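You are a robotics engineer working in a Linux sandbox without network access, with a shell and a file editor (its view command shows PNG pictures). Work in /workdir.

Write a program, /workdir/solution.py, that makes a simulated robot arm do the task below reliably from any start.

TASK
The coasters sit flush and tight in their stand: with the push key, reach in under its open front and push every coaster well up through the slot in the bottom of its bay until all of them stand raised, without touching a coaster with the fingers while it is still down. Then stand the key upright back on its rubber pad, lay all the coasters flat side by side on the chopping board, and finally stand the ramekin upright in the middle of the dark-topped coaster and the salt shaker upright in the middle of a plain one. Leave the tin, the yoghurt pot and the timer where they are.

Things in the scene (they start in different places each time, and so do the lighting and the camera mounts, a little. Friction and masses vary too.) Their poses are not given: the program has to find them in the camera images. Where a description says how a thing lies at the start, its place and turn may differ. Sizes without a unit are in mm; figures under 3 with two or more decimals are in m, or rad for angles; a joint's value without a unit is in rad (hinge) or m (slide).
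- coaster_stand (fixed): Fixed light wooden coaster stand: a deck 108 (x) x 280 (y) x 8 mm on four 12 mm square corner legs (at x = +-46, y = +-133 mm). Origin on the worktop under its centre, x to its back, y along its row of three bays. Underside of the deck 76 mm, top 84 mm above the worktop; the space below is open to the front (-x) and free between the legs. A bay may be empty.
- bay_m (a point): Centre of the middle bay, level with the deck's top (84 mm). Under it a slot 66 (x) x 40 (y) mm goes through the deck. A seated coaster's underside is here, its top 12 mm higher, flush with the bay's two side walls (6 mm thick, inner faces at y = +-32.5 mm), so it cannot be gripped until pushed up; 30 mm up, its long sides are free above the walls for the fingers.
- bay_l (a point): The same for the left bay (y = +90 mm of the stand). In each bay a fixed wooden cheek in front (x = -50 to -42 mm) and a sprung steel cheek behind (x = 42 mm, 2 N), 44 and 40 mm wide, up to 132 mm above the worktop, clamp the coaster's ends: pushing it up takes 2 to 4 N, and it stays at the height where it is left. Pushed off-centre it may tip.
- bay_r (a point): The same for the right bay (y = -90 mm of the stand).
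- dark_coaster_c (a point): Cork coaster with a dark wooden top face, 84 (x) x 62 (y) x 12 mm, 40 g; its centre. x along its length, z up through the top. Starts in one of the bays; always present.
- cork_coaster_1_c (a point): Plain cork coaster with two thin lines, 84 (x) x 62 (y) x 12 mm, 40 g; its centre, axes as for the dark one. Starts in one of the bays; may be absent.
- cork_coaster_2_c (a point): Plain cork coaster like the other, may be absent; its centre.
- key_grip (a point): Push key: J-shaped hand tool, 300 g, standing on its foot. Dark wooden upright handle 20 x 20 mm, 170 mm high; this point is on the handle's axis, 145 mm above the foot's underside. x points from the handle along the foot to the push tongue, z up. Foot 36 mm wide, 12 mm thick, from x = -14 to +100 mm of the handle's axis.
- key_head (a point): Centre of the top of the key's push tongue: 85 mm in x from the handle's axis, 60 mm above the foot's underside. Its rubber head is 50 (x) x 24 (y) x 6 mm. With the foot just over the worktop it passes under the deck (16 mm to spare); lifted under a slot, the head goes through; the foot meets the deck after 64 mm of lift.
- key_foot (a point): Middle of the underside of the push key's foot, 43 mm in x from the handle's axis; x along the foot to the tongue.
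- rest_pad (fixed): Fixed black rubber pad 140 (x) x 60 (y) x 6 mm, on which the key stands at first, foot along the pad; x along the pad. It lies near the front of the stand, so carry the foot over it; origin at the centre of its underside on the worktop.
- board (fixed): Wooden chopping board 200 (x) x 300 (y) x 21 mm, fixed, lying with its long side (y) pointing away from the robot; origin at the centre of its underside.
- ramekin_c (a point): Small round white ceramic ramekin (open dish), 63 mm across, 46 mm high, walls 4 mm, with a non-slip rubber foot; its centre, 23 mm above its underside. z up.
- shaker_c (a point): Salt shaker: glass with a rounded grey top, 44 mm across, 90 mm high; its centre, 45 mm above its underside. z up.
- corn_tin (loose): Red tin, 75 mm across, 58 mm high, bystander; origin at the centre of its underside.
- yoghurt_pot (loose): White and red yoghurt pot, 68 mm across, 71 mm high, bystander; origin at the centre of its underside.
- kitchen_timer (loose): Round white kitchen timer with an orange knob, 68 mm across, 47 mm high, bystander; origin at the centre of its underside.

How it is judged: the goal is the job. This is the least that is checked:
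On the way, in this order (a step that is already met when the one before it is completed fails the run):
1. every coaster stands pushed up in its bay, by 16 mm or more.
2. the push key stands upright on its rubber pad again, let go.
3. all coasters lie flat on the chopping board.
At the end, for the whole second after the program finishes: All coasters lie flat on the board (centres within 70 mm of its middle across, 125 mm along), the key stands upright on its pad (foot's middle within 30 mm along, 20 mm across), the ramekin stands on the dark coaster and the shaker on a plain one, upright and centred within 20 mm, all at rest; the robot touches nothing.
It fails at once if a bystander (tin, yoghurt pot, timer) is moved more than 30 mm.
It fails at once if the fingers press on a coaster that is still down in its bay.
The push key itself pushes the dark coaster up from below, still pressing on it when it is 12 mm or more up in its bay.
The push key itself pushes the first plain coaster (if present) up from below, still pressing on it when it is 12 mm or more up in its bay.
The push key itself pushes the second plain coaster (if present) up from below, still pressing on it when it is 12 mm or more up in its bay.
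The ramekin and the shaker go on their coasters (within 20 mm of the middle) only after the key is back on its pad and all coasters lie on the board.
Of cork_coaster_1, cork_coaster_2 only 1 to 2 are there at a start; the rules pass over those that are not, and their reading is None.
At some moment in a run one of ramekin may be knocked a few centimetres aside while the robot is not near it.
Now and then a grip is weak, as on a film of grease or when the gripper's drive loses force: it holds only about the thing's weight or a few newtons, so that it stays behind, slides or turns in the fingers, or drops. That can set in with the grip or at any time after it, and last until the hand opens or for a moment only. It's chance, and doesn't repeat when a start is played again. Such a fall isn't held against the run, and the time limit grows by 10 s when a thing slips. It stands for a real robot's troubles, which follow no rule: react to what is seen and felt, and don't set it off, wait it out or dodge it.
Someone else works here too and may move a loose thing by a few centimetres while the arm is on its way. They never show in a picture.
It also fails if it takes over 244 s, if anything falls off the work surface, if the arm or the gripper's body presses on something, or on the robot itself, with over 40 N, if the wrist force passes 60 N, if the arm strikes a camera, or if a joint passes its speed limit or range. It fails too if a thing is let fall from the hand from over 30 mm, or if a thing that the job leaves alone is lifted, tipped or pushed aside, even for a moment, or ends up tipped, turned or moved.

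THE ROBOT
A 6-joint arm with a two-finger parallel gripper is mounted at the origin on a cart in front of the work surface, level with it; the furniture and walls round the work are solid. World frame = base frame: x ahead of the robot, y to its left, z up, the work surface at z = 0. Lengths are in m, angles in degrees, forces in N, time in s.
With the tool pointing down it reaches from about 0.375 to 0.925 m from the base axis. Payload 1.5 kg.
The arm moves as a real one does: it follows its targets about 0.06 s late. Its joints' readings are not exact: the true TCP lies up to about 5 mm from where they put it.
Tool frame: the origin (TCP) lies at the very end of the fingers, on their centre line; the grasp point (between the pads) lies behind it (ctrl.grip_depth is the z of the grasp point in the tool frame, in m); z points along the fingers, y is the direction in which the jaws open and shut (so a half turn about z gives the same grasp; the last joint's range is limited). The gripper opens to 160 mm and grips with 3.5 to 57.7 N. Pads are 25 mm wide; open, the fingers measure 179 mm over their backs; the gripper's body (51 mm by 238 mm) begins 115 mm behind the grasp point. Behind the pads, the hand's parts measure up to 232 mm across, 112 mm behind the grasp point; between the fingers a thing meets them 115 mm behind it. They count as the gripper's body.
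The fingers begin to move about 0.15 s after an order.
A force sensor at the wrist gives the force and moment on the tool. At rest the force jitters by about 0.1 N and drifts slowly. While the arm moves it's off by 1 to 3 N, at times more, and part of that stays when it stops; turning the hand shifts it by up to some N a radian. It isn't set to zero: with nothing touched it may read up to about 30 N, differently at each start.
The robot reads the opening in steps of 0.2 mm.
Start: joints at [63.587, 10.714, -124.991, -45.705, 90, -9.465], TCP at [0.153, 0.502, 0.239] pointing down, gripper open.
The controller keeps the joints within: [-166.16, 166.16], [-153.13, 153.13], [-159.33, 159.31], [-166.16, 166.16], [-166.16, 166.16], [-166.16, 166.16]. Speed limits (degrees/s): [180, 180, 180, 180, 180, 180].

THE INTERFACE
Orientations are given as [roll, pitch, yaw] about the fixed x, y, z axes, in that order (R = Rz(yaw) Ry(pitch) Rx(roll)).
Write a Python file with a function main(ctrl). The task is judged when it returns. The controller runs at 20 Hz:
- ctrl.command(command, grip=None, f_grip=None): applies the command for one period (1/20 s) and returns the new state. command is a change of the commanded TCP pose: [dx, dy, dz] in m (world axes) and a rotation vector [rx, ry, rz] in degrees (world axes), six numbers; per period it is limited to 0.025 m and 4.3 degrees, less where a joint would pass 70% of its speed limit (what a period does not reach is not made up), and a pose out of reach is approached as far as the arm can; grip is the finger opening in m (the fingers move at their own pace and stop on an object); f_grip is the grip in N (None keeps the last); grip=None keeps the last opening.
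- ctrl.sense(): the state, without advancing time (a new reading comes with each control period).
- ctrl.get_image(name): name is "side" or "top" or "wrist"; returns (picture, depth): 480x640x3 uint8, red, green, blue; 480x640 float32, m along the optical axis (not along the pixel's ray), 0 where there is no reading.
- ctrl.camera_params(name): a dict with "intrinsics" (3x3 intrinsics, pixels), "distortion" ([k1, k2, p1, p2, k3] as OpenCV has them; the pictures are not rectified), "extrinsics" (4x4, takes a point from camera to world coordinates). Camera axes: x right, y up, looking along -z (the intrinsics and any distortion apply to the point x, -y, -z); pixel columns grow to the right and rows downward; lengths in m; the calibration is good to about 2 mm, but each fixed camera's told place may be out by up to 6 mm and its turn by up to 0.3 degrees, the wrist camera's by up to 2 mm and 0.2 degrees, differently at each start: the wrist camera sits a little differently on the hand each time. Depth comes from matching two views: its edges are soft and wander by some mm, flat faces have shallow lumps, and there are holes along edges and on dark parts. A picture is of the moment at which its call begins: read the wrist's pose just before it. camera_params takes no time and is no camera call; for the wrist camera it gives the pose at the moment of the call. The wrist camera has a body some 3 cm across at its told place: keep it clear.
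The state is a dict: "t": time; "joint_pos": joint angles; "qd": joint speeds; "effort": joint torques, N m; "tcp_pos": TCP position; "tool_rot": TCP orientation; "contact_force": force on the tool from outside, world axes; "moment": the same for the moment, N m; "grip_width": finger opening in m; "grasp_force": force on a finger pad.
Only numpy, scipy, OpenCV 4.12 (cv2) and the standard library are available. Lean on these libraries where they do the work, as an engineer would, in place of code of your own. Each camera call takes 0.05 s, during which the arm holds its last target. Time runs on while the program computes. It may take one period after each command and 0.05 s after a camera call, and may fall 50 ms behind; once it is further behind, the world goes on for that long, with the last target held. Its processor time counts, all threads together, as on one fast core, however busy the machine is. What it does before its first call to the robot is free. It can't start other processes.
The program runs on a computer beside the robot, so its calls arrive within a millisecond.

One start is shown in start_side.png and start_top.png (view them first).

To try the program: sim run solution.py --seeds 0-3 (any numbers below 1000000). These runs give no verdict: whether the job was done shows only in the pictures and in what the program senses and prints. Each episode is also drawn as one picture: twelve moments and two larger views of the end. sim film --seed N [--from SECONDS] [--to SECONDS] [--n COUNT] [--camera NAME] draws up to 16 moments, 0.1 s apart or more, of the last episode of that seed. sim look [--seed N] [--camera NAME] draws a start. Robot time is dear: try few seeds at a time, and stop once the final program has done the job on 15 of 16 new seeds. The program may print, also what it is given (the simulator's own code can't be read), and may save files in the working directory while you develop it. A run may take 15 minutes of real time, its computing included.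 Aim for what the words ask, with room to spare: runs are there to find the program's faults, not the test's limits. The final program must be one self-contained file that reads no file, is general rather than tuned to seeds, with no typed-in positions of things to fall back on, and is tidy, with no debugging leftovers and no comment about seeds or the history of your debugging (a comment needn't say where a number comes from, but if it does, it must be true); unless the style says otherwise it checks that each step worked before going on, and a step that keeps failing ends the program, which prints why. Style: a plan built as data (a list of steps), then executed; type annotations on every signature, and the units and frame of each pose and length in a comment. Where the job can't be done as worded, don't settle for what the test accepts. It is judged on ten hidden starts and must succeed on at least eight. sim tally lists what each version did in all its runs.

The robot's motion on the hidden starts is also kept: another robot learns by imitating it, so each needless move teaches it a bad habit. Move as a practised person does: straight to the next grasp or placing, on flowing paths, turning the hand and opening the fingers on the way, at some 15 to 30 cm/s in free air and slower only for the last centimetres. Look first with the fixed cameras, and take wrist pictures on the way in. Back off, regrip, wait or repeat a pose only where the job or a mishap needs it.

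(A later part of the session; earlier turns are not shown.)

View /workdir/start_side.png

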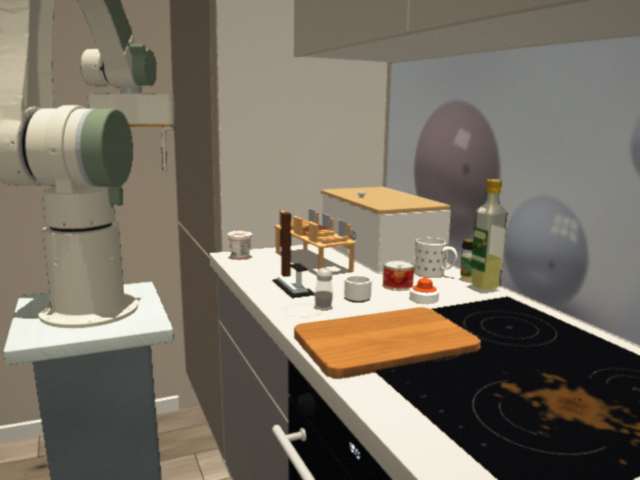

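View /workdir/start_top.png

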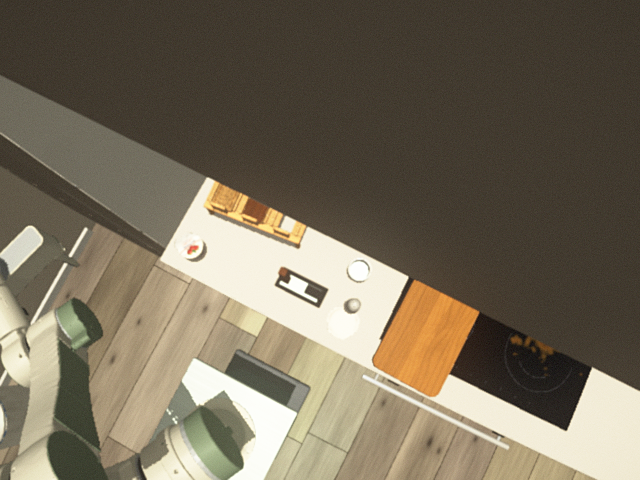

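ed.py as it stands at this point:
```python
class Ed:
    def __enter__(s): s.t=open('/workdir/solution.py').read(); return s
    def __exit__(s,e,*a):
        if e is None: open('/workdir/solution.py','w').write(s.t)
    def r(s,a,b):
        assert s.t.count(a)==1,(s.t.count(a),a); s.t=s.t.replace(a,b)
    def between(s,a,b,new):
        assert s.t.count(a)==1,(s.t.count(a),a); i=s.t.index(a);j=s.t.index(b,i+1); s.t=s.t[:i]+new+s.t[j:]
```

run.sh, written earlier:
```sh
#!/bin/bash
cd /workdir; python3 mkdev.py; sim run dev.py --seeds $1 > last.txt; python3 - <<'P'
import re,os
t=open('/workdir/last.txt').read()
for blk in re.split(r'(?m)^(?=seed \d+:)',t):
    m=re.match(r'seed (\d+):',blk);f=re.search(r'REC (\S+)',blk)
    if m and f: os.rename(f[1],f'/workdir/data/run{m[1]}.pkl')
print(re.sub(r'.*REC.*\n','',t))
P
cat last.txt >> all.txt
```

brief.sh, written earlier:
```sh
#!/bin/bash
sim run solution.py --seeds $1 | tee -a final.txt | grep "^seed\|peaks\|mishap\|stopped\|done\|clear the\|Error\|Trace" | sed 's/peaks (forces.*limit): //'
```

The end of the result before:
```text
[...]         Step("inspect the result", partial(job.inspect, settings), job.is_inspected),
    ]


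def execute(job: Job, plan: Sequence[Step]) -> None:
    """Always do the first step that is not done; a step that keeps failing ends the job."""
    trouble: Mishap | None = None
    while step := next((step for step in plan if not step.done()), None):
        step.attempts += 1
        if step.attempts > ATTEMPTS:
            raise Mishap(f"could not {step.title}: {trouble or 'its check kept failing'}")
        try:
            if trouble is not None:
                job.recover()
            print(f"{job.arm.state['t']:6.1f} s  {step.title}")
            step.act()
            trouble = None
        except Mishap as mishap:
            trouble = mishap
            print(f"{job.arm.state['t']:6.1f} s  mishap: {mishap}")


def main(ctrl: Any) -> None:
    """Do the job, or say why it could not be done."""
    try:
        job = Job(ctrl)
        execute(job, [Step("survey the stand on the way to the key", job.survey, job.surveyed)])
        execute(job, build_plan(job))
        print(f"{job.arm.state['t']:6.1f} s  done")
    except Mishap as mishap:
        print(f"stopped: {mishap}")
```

```bash
cd /workdir && python3 - <<'E'
from ed import Ed
with Ed() as e:
    e.r('''        """Stand the ramekin or the shaker at a pose on the worktop."""
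        self.carry_over(thing, Thing("worktop", BOARD, pose), pose_at())
''','''        """Stand the ramekin or the shaker at a pose on the worktop, as high as it first stood."""
        if self.held is not thing:
            self.pick(thing)
        spot = pose_at(z=self.origins[thing][2] - pose[2])  # in the frame `pose`
        self.carry_over(thing, Thing("worktop", BOARD, pose), spot)
''')
E
diff v13.py solution.py; cp solution.py v14.py; mv final.txt final_v13.txt; ./brief.sh 3005; ./brief.sh 64
```

```text
1588,1589c1588,1592
<         """Stand the ramekin or the shaker at a pose on the worktop."""
<         self.carry_over(thing, Thing("worktop", BOARD, pose), pose_at())
---
>         """Stand the ramekin or the shaker at a pose on the worktop, as high as it first stood."""
>         if self.held is not thing:
>             self.pick(thing)
>         spot = pose_at(z=self.origins[thing][2] - pose[2])  # in the frame `pose`
>         self.carry_over(thing, Thing("worktop", BOARD, pose), spot)
seed 3005: ran (46.01 s, 0.36 s of it while the program computed)
  {'wrist_N': 7.09, 'joint_speed': 0.51}; upsets: ['ramekin was moved 35 mm at 3.3 s', 'ramekin knocked at 28.0 s']
       2.5 s  clear the key's way
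      21.1 s  mishap: the thing left the fingers
      44.7 s  done
seed 3005 drawn, picture: /workdir/pics/film_172_3005.png
seed 64: ran (43.39 s, 0.34 s of it while the program computed)
  {'wrist_N': 8.86, 'joint_speed': 0.55}; upsets: ['ramekin was moved 25 mm at 2.8 s']
       2.6 s  clear the key's way
      42.0 s  done
seed 64 drawn, picture: /workdir/pics/film_173_64.png
```

```bash
cd /workdir && cat final.txt | head -22; mv final.txt recheck_v14.txt
```

View /workdir/pics/film_172_3005.png

```text
seed 3005: ran (46.01 s, 0.36 s of it while the program computed)
  peaks (forces smoothed over 0.04 s; joint_speed as a share of its limit): {'wrist_N': 7.09, 'joint_speed': 0.51}; upsets: ['ramekin was moved 35 mm at 3.3 s', 'ramekin knocked at 28.0 s']
  printed:
       0.0 s  survey the stand on the way to the key
       2.5 s  clear the key's way
       7.4 s  push up the plain coaster from bay 2
      12.9 s  push up the dark coaster
      15.2 s  stand the key on its pad
      18.3 s  lay the dark coaster on the board
      21.1 s  mishap: the thing left the fingers
      21.3 s  lay the dark coaster on the board
      26.5 s  lay the plain coaster from bay 2 on the board
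      32.7 s  stand the shaker on the plain coaster from bay 2
      37.7 s  stand the ramekin on the dark coaster
      43.9 s  inspect the result
      44.7 s  done
seed 3005 drawn, picture: /workdir/pics/film_172_3005.png
1 run
seed 64: ran (43.39 s, 0.34 s of it while the program computed)
  peaks (forces smoothed over 0.04 s; joint_speed as a share of its limit): {'wrist_N': 8.86, 'joint_speed': 0.55}; upsets: ['ramekin was moved 25 mm at 2.8 s']
  printed:
       0.0 s  survey the stand on the way to the key
```

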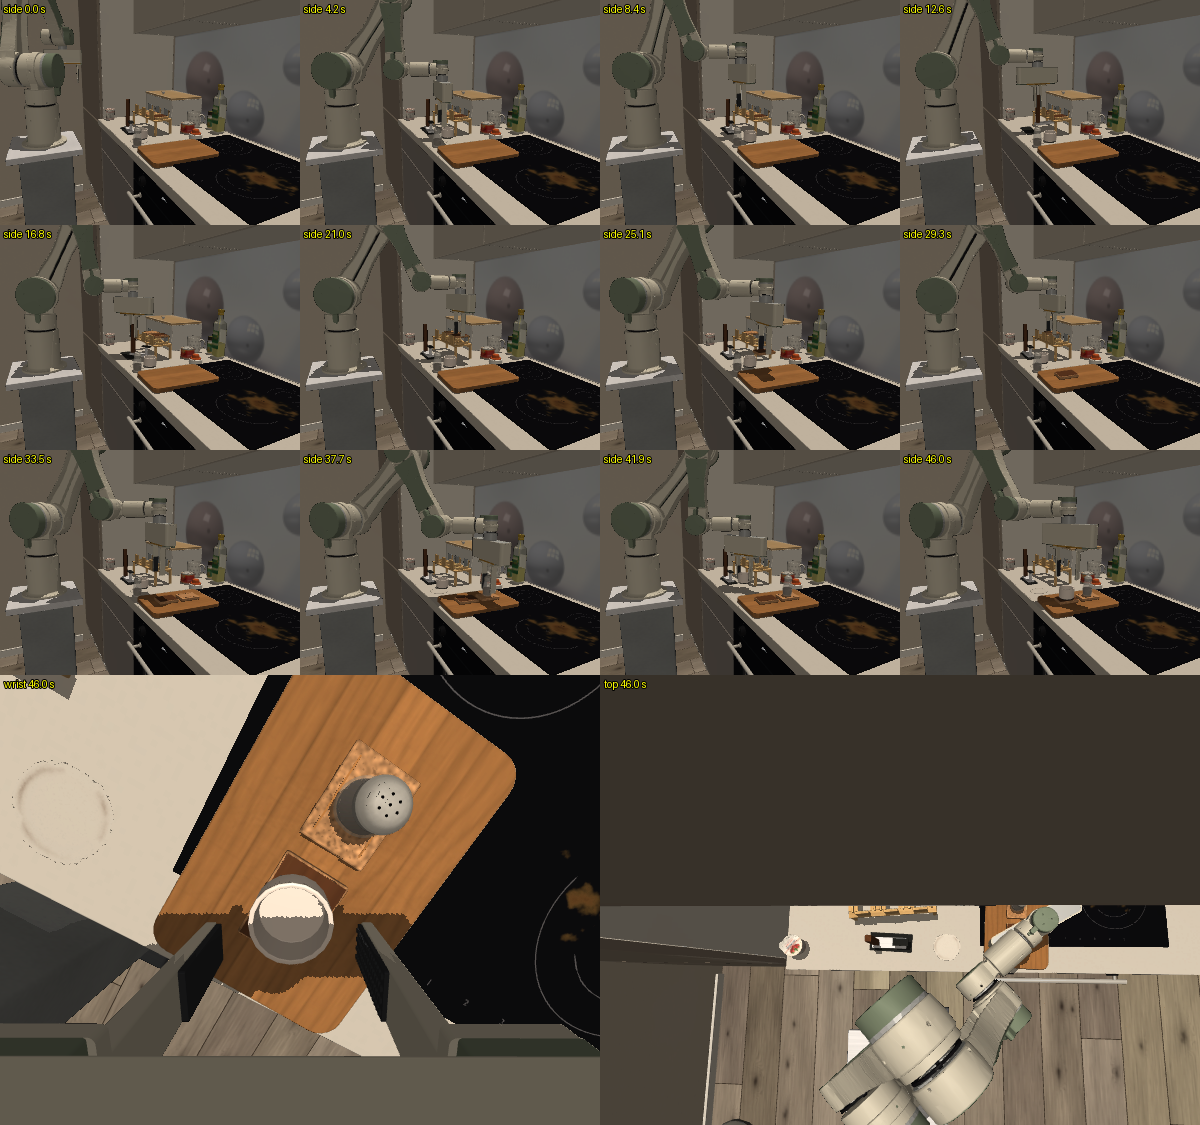

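```bash
cd /workdir && ./brief.sh 4000-4003
```

```text
seed 4000: ran (38.53 s, 0.33 s of it while the program computed)
  {'wrist_N': 6.92, 'joint_speed': 0.53}; upsets: ['ramekin was moved 28 mm at 15.3 s']
      32.5 s  mishap: the grip on the ramekin has gone slack
      37.2 s  done
seed 4001: ran (39.41 s, 0.21 s of it while the program computed)
  {'wrist_N': 7.27, 'joint_speed': 0.56}; upsets: ['ramekin knocked at 17.7 s']
      21.2 s  mishap: the thing left the fingers
      38.1 s  done
seed 4002: stopped at 44.36 s: the force at the wrist passed 60 N (44.36 s, 0.39 s of it while the program computed)
  {'wrist_N': 61.45, 'joint_speed': 0.42}; upsets: ['ramekin was moved 17 mm at 3.6 s', 'ramekin knocked at 8.8 s']
      44.3 s  mishap: the hand met a force of 19 N
seed 4003: ran (42.78 s, 0.33 s of it while the program computed)
  {'wrist_N': 7.92, 'joint_speed': 0.44}; upsets: ['ramekin knocked at 32.5 s']
      22.4 s  mishap: the thing left the fingers
      41.4 s  done
seed 4000 drawn, picture: /workdir/pics/film_177_4000.png
seed 4001 drawn, picture: /workdir/pics/film_177_4001.png
seed 4002 drawn, picture: /workdir/pics/film_177_4002.png
seed 4003 drawn, picture: /workdir/pics/film_177_4003.png
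```

```bash
cd /workdir && grep -A22 "^seed 4002: stopped" final.txt; sim film --seed 4002 --from 42.8 --to 44.36 --n 16 --camera wrist; sim film --seed 4002 --from 42.8 --to 44.36 --n 16 --camera side; cat run.sh; cat t3.py
```

View /workdir/pics/film_177_4002.png

```text
seed 4002: stopped at 44.36 s: the force at the wrist passed 60 N (44.36 s, 0.39 s of it while the program computed)
  peaks (forces smoothed over 0.04 s; joint_speed as a share of its limit): {'wrist_N': 61.45, 'joint_speed': 0.42}; upsets: ['ramekin was moved 17 mm at 3.6 s', 'ramekin knocked at 8.8 s']
  printed:
       0.0 s  survey the stand on the way to the key
       2.7 s  push up the plain coaster from bay 3
       7.5 s  push up the plain coaster from bay 2
       9.8 s  push up the dark coaster
      12.0 s  stand the key on its pad
      15.4 s  lay the dark coaster on the board
      20.6 s  lay the plain coaster from bay 2 on the board
      27.2 s  lay the plain coaster from bay 3 on the board
      34.7 s  stand the shaker on the plain coaster from bay 2
      40.5 s  stand the ramekin on the dark coaster
      44.3 s  mishap: the hand met a force of 19 N
seed 4003: ran (42.78 s, 0.33 s of it while the program computed)
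  peaks (forces smoothed over 0.04 s; joint_speed as a share of its limit): {'wrist_N': 7.92, 'joint_speed': 0.44}; upsets: ['ramekin knocked at 32.5 s']
  printed:
       0.0 s  survey the stand on the way to the key
       2.5 s  push up the dark coaster
       6.7 s  push up the plain coaster from bay 2
       9.0 s  stand the key on its pad
      12.3 s  lay the plain coaster from bay 2 on the board
      18.5 s  lay the dark coaster on the board
picture: /workdir/pics/part_1_4002.png
picture: /workdir/pics/part_2_4002.png
#!/bin/bash
cd /workdir; python3 mkdev.py; sim run dev.py --seeds $1 > last.txt; python3 - <<'P'
import re,os
t=open('/workdir/last.txt').read()
for blk in re.split(r'(?m)^(?=seed \d+:)',t):
    m=re.match(r'seed (\d+):',blk);f=re.search(r'REC (\S+)',blk)
    if m and f: os.rename(f[1],f'/workdir/data/run{m[1]}.pkl')
print(re.sub(r'.*REC.*\n','',t))
P
cat last.txt >> all.txt
from lib import *
r=load(sys.argv[1]);t0,t1=map(float,sys.argv[2:4])
b=None
for c,g,ff,st in r['cmd']:
    if t0<=st['t']<=t1:
        if b is None: b=st['contact_force']
        print('%.2f'%st['t'],f(hand(st)),'cmd',c[:3]*1000,'F',st['contact_force']-b,'w %.1f g %.0f'%(st['grip_width']*1000,st['grasp_force']),None if g is None else round(g*1000))
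```

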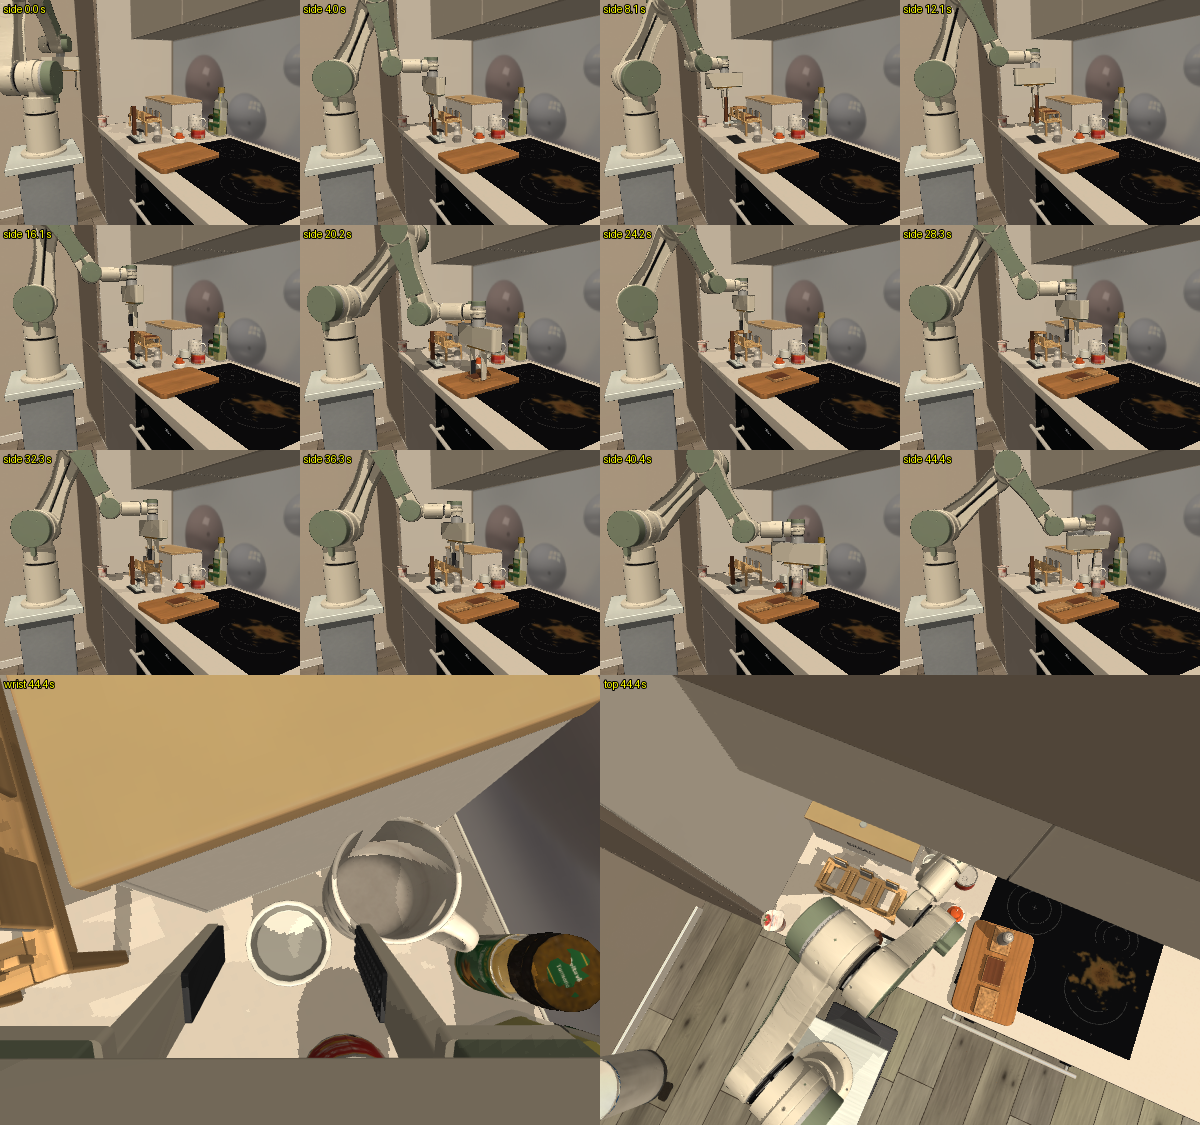

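```bash
cd /workdir && UNTIL=44.25 ./run.sh 4002 | tail -22; python3 t3.py 4002 42.8 44.4; cat lib.py; cat t20.py
```

View /workdir/pics/part_1_4002.png

View /workdir/pics/part_2_4002.png

```text
      File "/workdir/dev.py", line 1337, in see
        cloud = self.look()
      File "/workdir/dev.py", line 1265, in look
        self.arm.breathe()
        ~~~~~~~~~~~~~~~~^^
      File "/workdir/dev.py", line 316, in breathe
        self.tick()
        ~~~~~~~~~^^
      File "/workdir/dev.py", line 290, in tick
        self.state = self.ctrl.command(np.r_[target[:3] - self.target[:3], turn],
                     ~~~~~~~~~~~~~~~~~^^^^^^^^^^^^^^^^^^^^^^^^^^^^^^^^^^^^^^^^^^^
                                       self.opening, self.grip_force)
                                       ^^^^^^^^^^^^^^^^^^^^^^^^^^^^^^
      File "/workdir/dev.py", line 1778, in command
        g=inject(g); st=ctrl.command(c,g,f); rec['cmd'].append((np.array(c),g,f,st)); return st
      File "/workdir/dev.py", line 1758, in inject
        if ctrl.sense()['t']>UNTIL: raise RuntimeError('until')
                                    ^^^^^^^^^^^^^^^^^^^^^^^^^^^
    RuntimeError: until
seed 4002 drawn, picture: /workdir/pics/film_178_4002.png
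1 run

42.84 [ 536.9 -119.4  226.3    0.3   -0.3   -0.1] cmd [ 0.9  1.3 -1.3] F [0. 0. 0.] w 62.0 g 0 62
43.05 [ 537.7 -118.   222.2    0.1   -0.1   -0. ] cmd [ 0.8  0.7 -0.6] F [-0.4  0.1  0.5] w 62.0 g 0 81
43.10 [ 538.4 -118.3  222.     0.1   -0.2   -0.1] cmd [ 1.3  0.6 -0.2] F [-0.6 -0.3  0.1] w 62.0 g 0 81
43.15 [ 539.4 -117.7  221.4    0.3   -0.2   -0.1] cmd [2.4 0.9 0. ] F [-1.2  0.1 -1.1] w 62.0 g 0 81
43.20 [ 541.5 -116.7  220.9    0.8   -0.4   -0. ] cmd [ 4.1  1.4 -0.2] F [-1.9  0.1 -1.2] w 66.3 g 0 81
43.25 [ 545.6 -115.4  221.     1.8   -0.8   -0.1] cmd [ 6.3  2.2 -0.8] F [-1.1  0.  -0.8] w 74.3 g 0 81
43.30 [ 552.4 -113.4  221.     3.2   -1.5   -0.1] cmd [ 8.4  2.9 -2.3] F [-1.6 -0.3 -0.8] w 78.7 g 0 81
43.35 [ 561.2 -110.7  219.9    5.1   -2.3   -0.2] cmd [ 9.9  3.4 -3.7] F [-1.2 -0.4  1.2] w 80.3 g 0 81
43.40 [ 571.4 -107.3  216.7    7.4   -3.3   -0.2] cmd [10.9  3.8 -4.9] F [-1.2 -0.7  1.1] w 80.7 g 0 81
43.45 [ 582.1 -103.4  211.6    9.9   -4.3   -0.2] cmd [11.5  4.  -5.9] F [-0.8  0.5  0.8] w 80.9 g 0 81
43.50 [593.2 -99.1 205.   12.6  -5.2  -0.1] cmd [11.6  4.  -6.6] F [-1.2 -1.1 -0.4] w 80.9 g 0 81
43.55 [604.5 -94.9 197.6  15.2  -6.2  -0.1] cmd [11.5  4.  -6.8] F [-1.4 -2.4  0.7] w 80.9 g 0 81
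43.60 [615.6 -90.8 189.7  17.9  -7.2  -0. ] cmd [11.4  4.  -6.9] F [ 0.  -0.4  0.5] w 80.9 g 0 81
43.65 [626.7 -86.7 182.   20.6  -8.2   0. ] cmd [11.4  3.9 -7. ] F [-1.5 -2.5 -0.9] w 80.9 g 0 81
43.70 [638.  -82.7 174.6  23.2  -9.2   0. ] cmd [11.3  3.9 -7.1] F [-3.6 -2.2  3.1] w 80.9 g 0 81
43.75 [649.3 -78.8 167.3  25.8 -10.2   0.1] cmd [11.2  3.9 -7.1] F [-1.5 -0.8  1.2] w 80.9 g 0 81
43.80 [660.5 -75.  160.   28.4 -11.3   0.1] cmd [11.   3.8 -7. ] F [ 0.4 -1.5  1. ] w 80.9 g 0 81
43.85 [671.4 -71.3 152.6  31.  -12.3   0.1] cmd [10.7  3.7 -6.9] F [ 0.2 -2.9 -0.3] w 80.9 g 0 81
43.90 [682.1 -67.6 145.4  33.5 -13.3   0.1] cmd [10.2  3.5 -6.7] F [-2.2 -2.4  1.7] w 80.9 g 0 81
43.95 [692.2 -64.2 138.3  35.8 -14.2   0.1] cmd [ 9.6  3.3 -6.4] F [-1.4 -0.   1.2] w 80.9 g 0 81
44.00 [701.8 -60.9 131.5  38.  -15.1   0.1] cmd [ 8.9  3.1 -6.1] F [-0.5  1.5  0.4] w 80.9 g 0 81
44.05 [710.7 -57.9 125.1  40.1 -15.9   0.1] cmd [ 8.1  2.8 -5.8] F [-0.2  2.2  1.2] w 80.9 g 0 81
44.10 [718.9 -55.2 119.2  42.  -16.6   0.1] cmd [ 7.3  2.5 -5.5] F [-1.1  0.4 -0.9] w 80.9 g 0 81
44.15 [726.6 -52.8 114.   43.7 -17.4   0. ] cmd [ 6.5  2.3 -5.3] F [-0.1  0.4 -0.6] w 80.9 g 0 81
44.20 [733.4 -50.6 108.9  45.3 -18.    0. ] cmd [ 5.6  1.9 -5.1] F [-1.3  1.8 -1.7] w 80.9 g 0 81
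44.25 [739.1 -48.7 103.8  46.6 -18.5  -0. ] cmd [ 4.6  1.6 -5.2] F [-0.4  1.2 -0. ] w 80.9 g 0 81
44.30 [744.  -47.2  98.7  47.7 -19.   -0. ] cmd [ 3.6  1.2 -5.4] F [1.6 1.9 0.3] w 80.9 g 0 81
from rep import *
import solution as S
from scipy.spatial.transform import Rotation as Ro
class M:
    def __init__(s,p): s.p=p
    def camera_params(s,n): return s.p[2]
    def get_image(s,n): return s.p[3],s.p[4]
def cl(r,i): return S.Camera(M(r['pics'][i]),r['pics'][i][0],2 if r['pics'][i][0]=='wrist' else 1).cloud()
def hand(st): return np.r_[st['tcp_pos'],(Ro.from_euler('xyz',st['tool_rot'],degrees=True)*S.DOWN).as_euler('ZYX')]
import os;os.environ['OMP_NUM_THREADS']='1';os.environ['OPENBLAS_NUM_THREADS']='1'
from lib import *
from replay import scene_of
from multiprocessing import Pool
import glob
def one(seed):
    r=load(seed);sc=scene_of(r);o=[];last={}
    used={(e[2],e[3]) for e in r['ev'] if e[1] in('find','follow')}
    for t,n,pi,th,b,a,res,dt in r['ev']:
        if n!='find_coaster' or pi>=len(r['pics']): continue
        if (pi,th) in used: last[th]=a;continue
        st=r['pics'][pi][1];h=hand(st);half=st['grip_width']/2;c=cl(r,pi);x,y,z=S.to_local(h,c.points).T
        c=sc.take_in(c[~((((z>-0.006)&(np.abs(y)>half-0.0035)&(np.abs(y)<half+0.03))|((z>0.1)&(np.abs(y)<.129)))&(np.abs(x)<0.032))],None)
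        sc.coasters=[S.Coaster(k,S.COASTER,v.copy()) for k,v in last.items()];T=[k for k in sc.coasters if k.name==th][0];T.pose=b.copy()
        sc.recheck(T,c,r['pics'][pi][2]['extrinsics'][:3,3]);d=f(T.pose-b)
        o.append((seed,pi,th[:5],T.lost,bool(np.any(d)),d,sc.coasters and S.tilt(T.pose)))
    return o
if __name__=='__main__':
    seeds=[os.path.basename(p)[3:-4] for p in glob.glob('data/run*.pkl')]
    res=[x for o in Pool(4).map(one,seeds) for x in o];print(len(res),'found',sum(x[4] for x in res))
    for x in res:
        if x[3] or np.abs(x[5][:3]).max()>3 or np.abs(x[5][3:]).max()>1.5: print(x)
```

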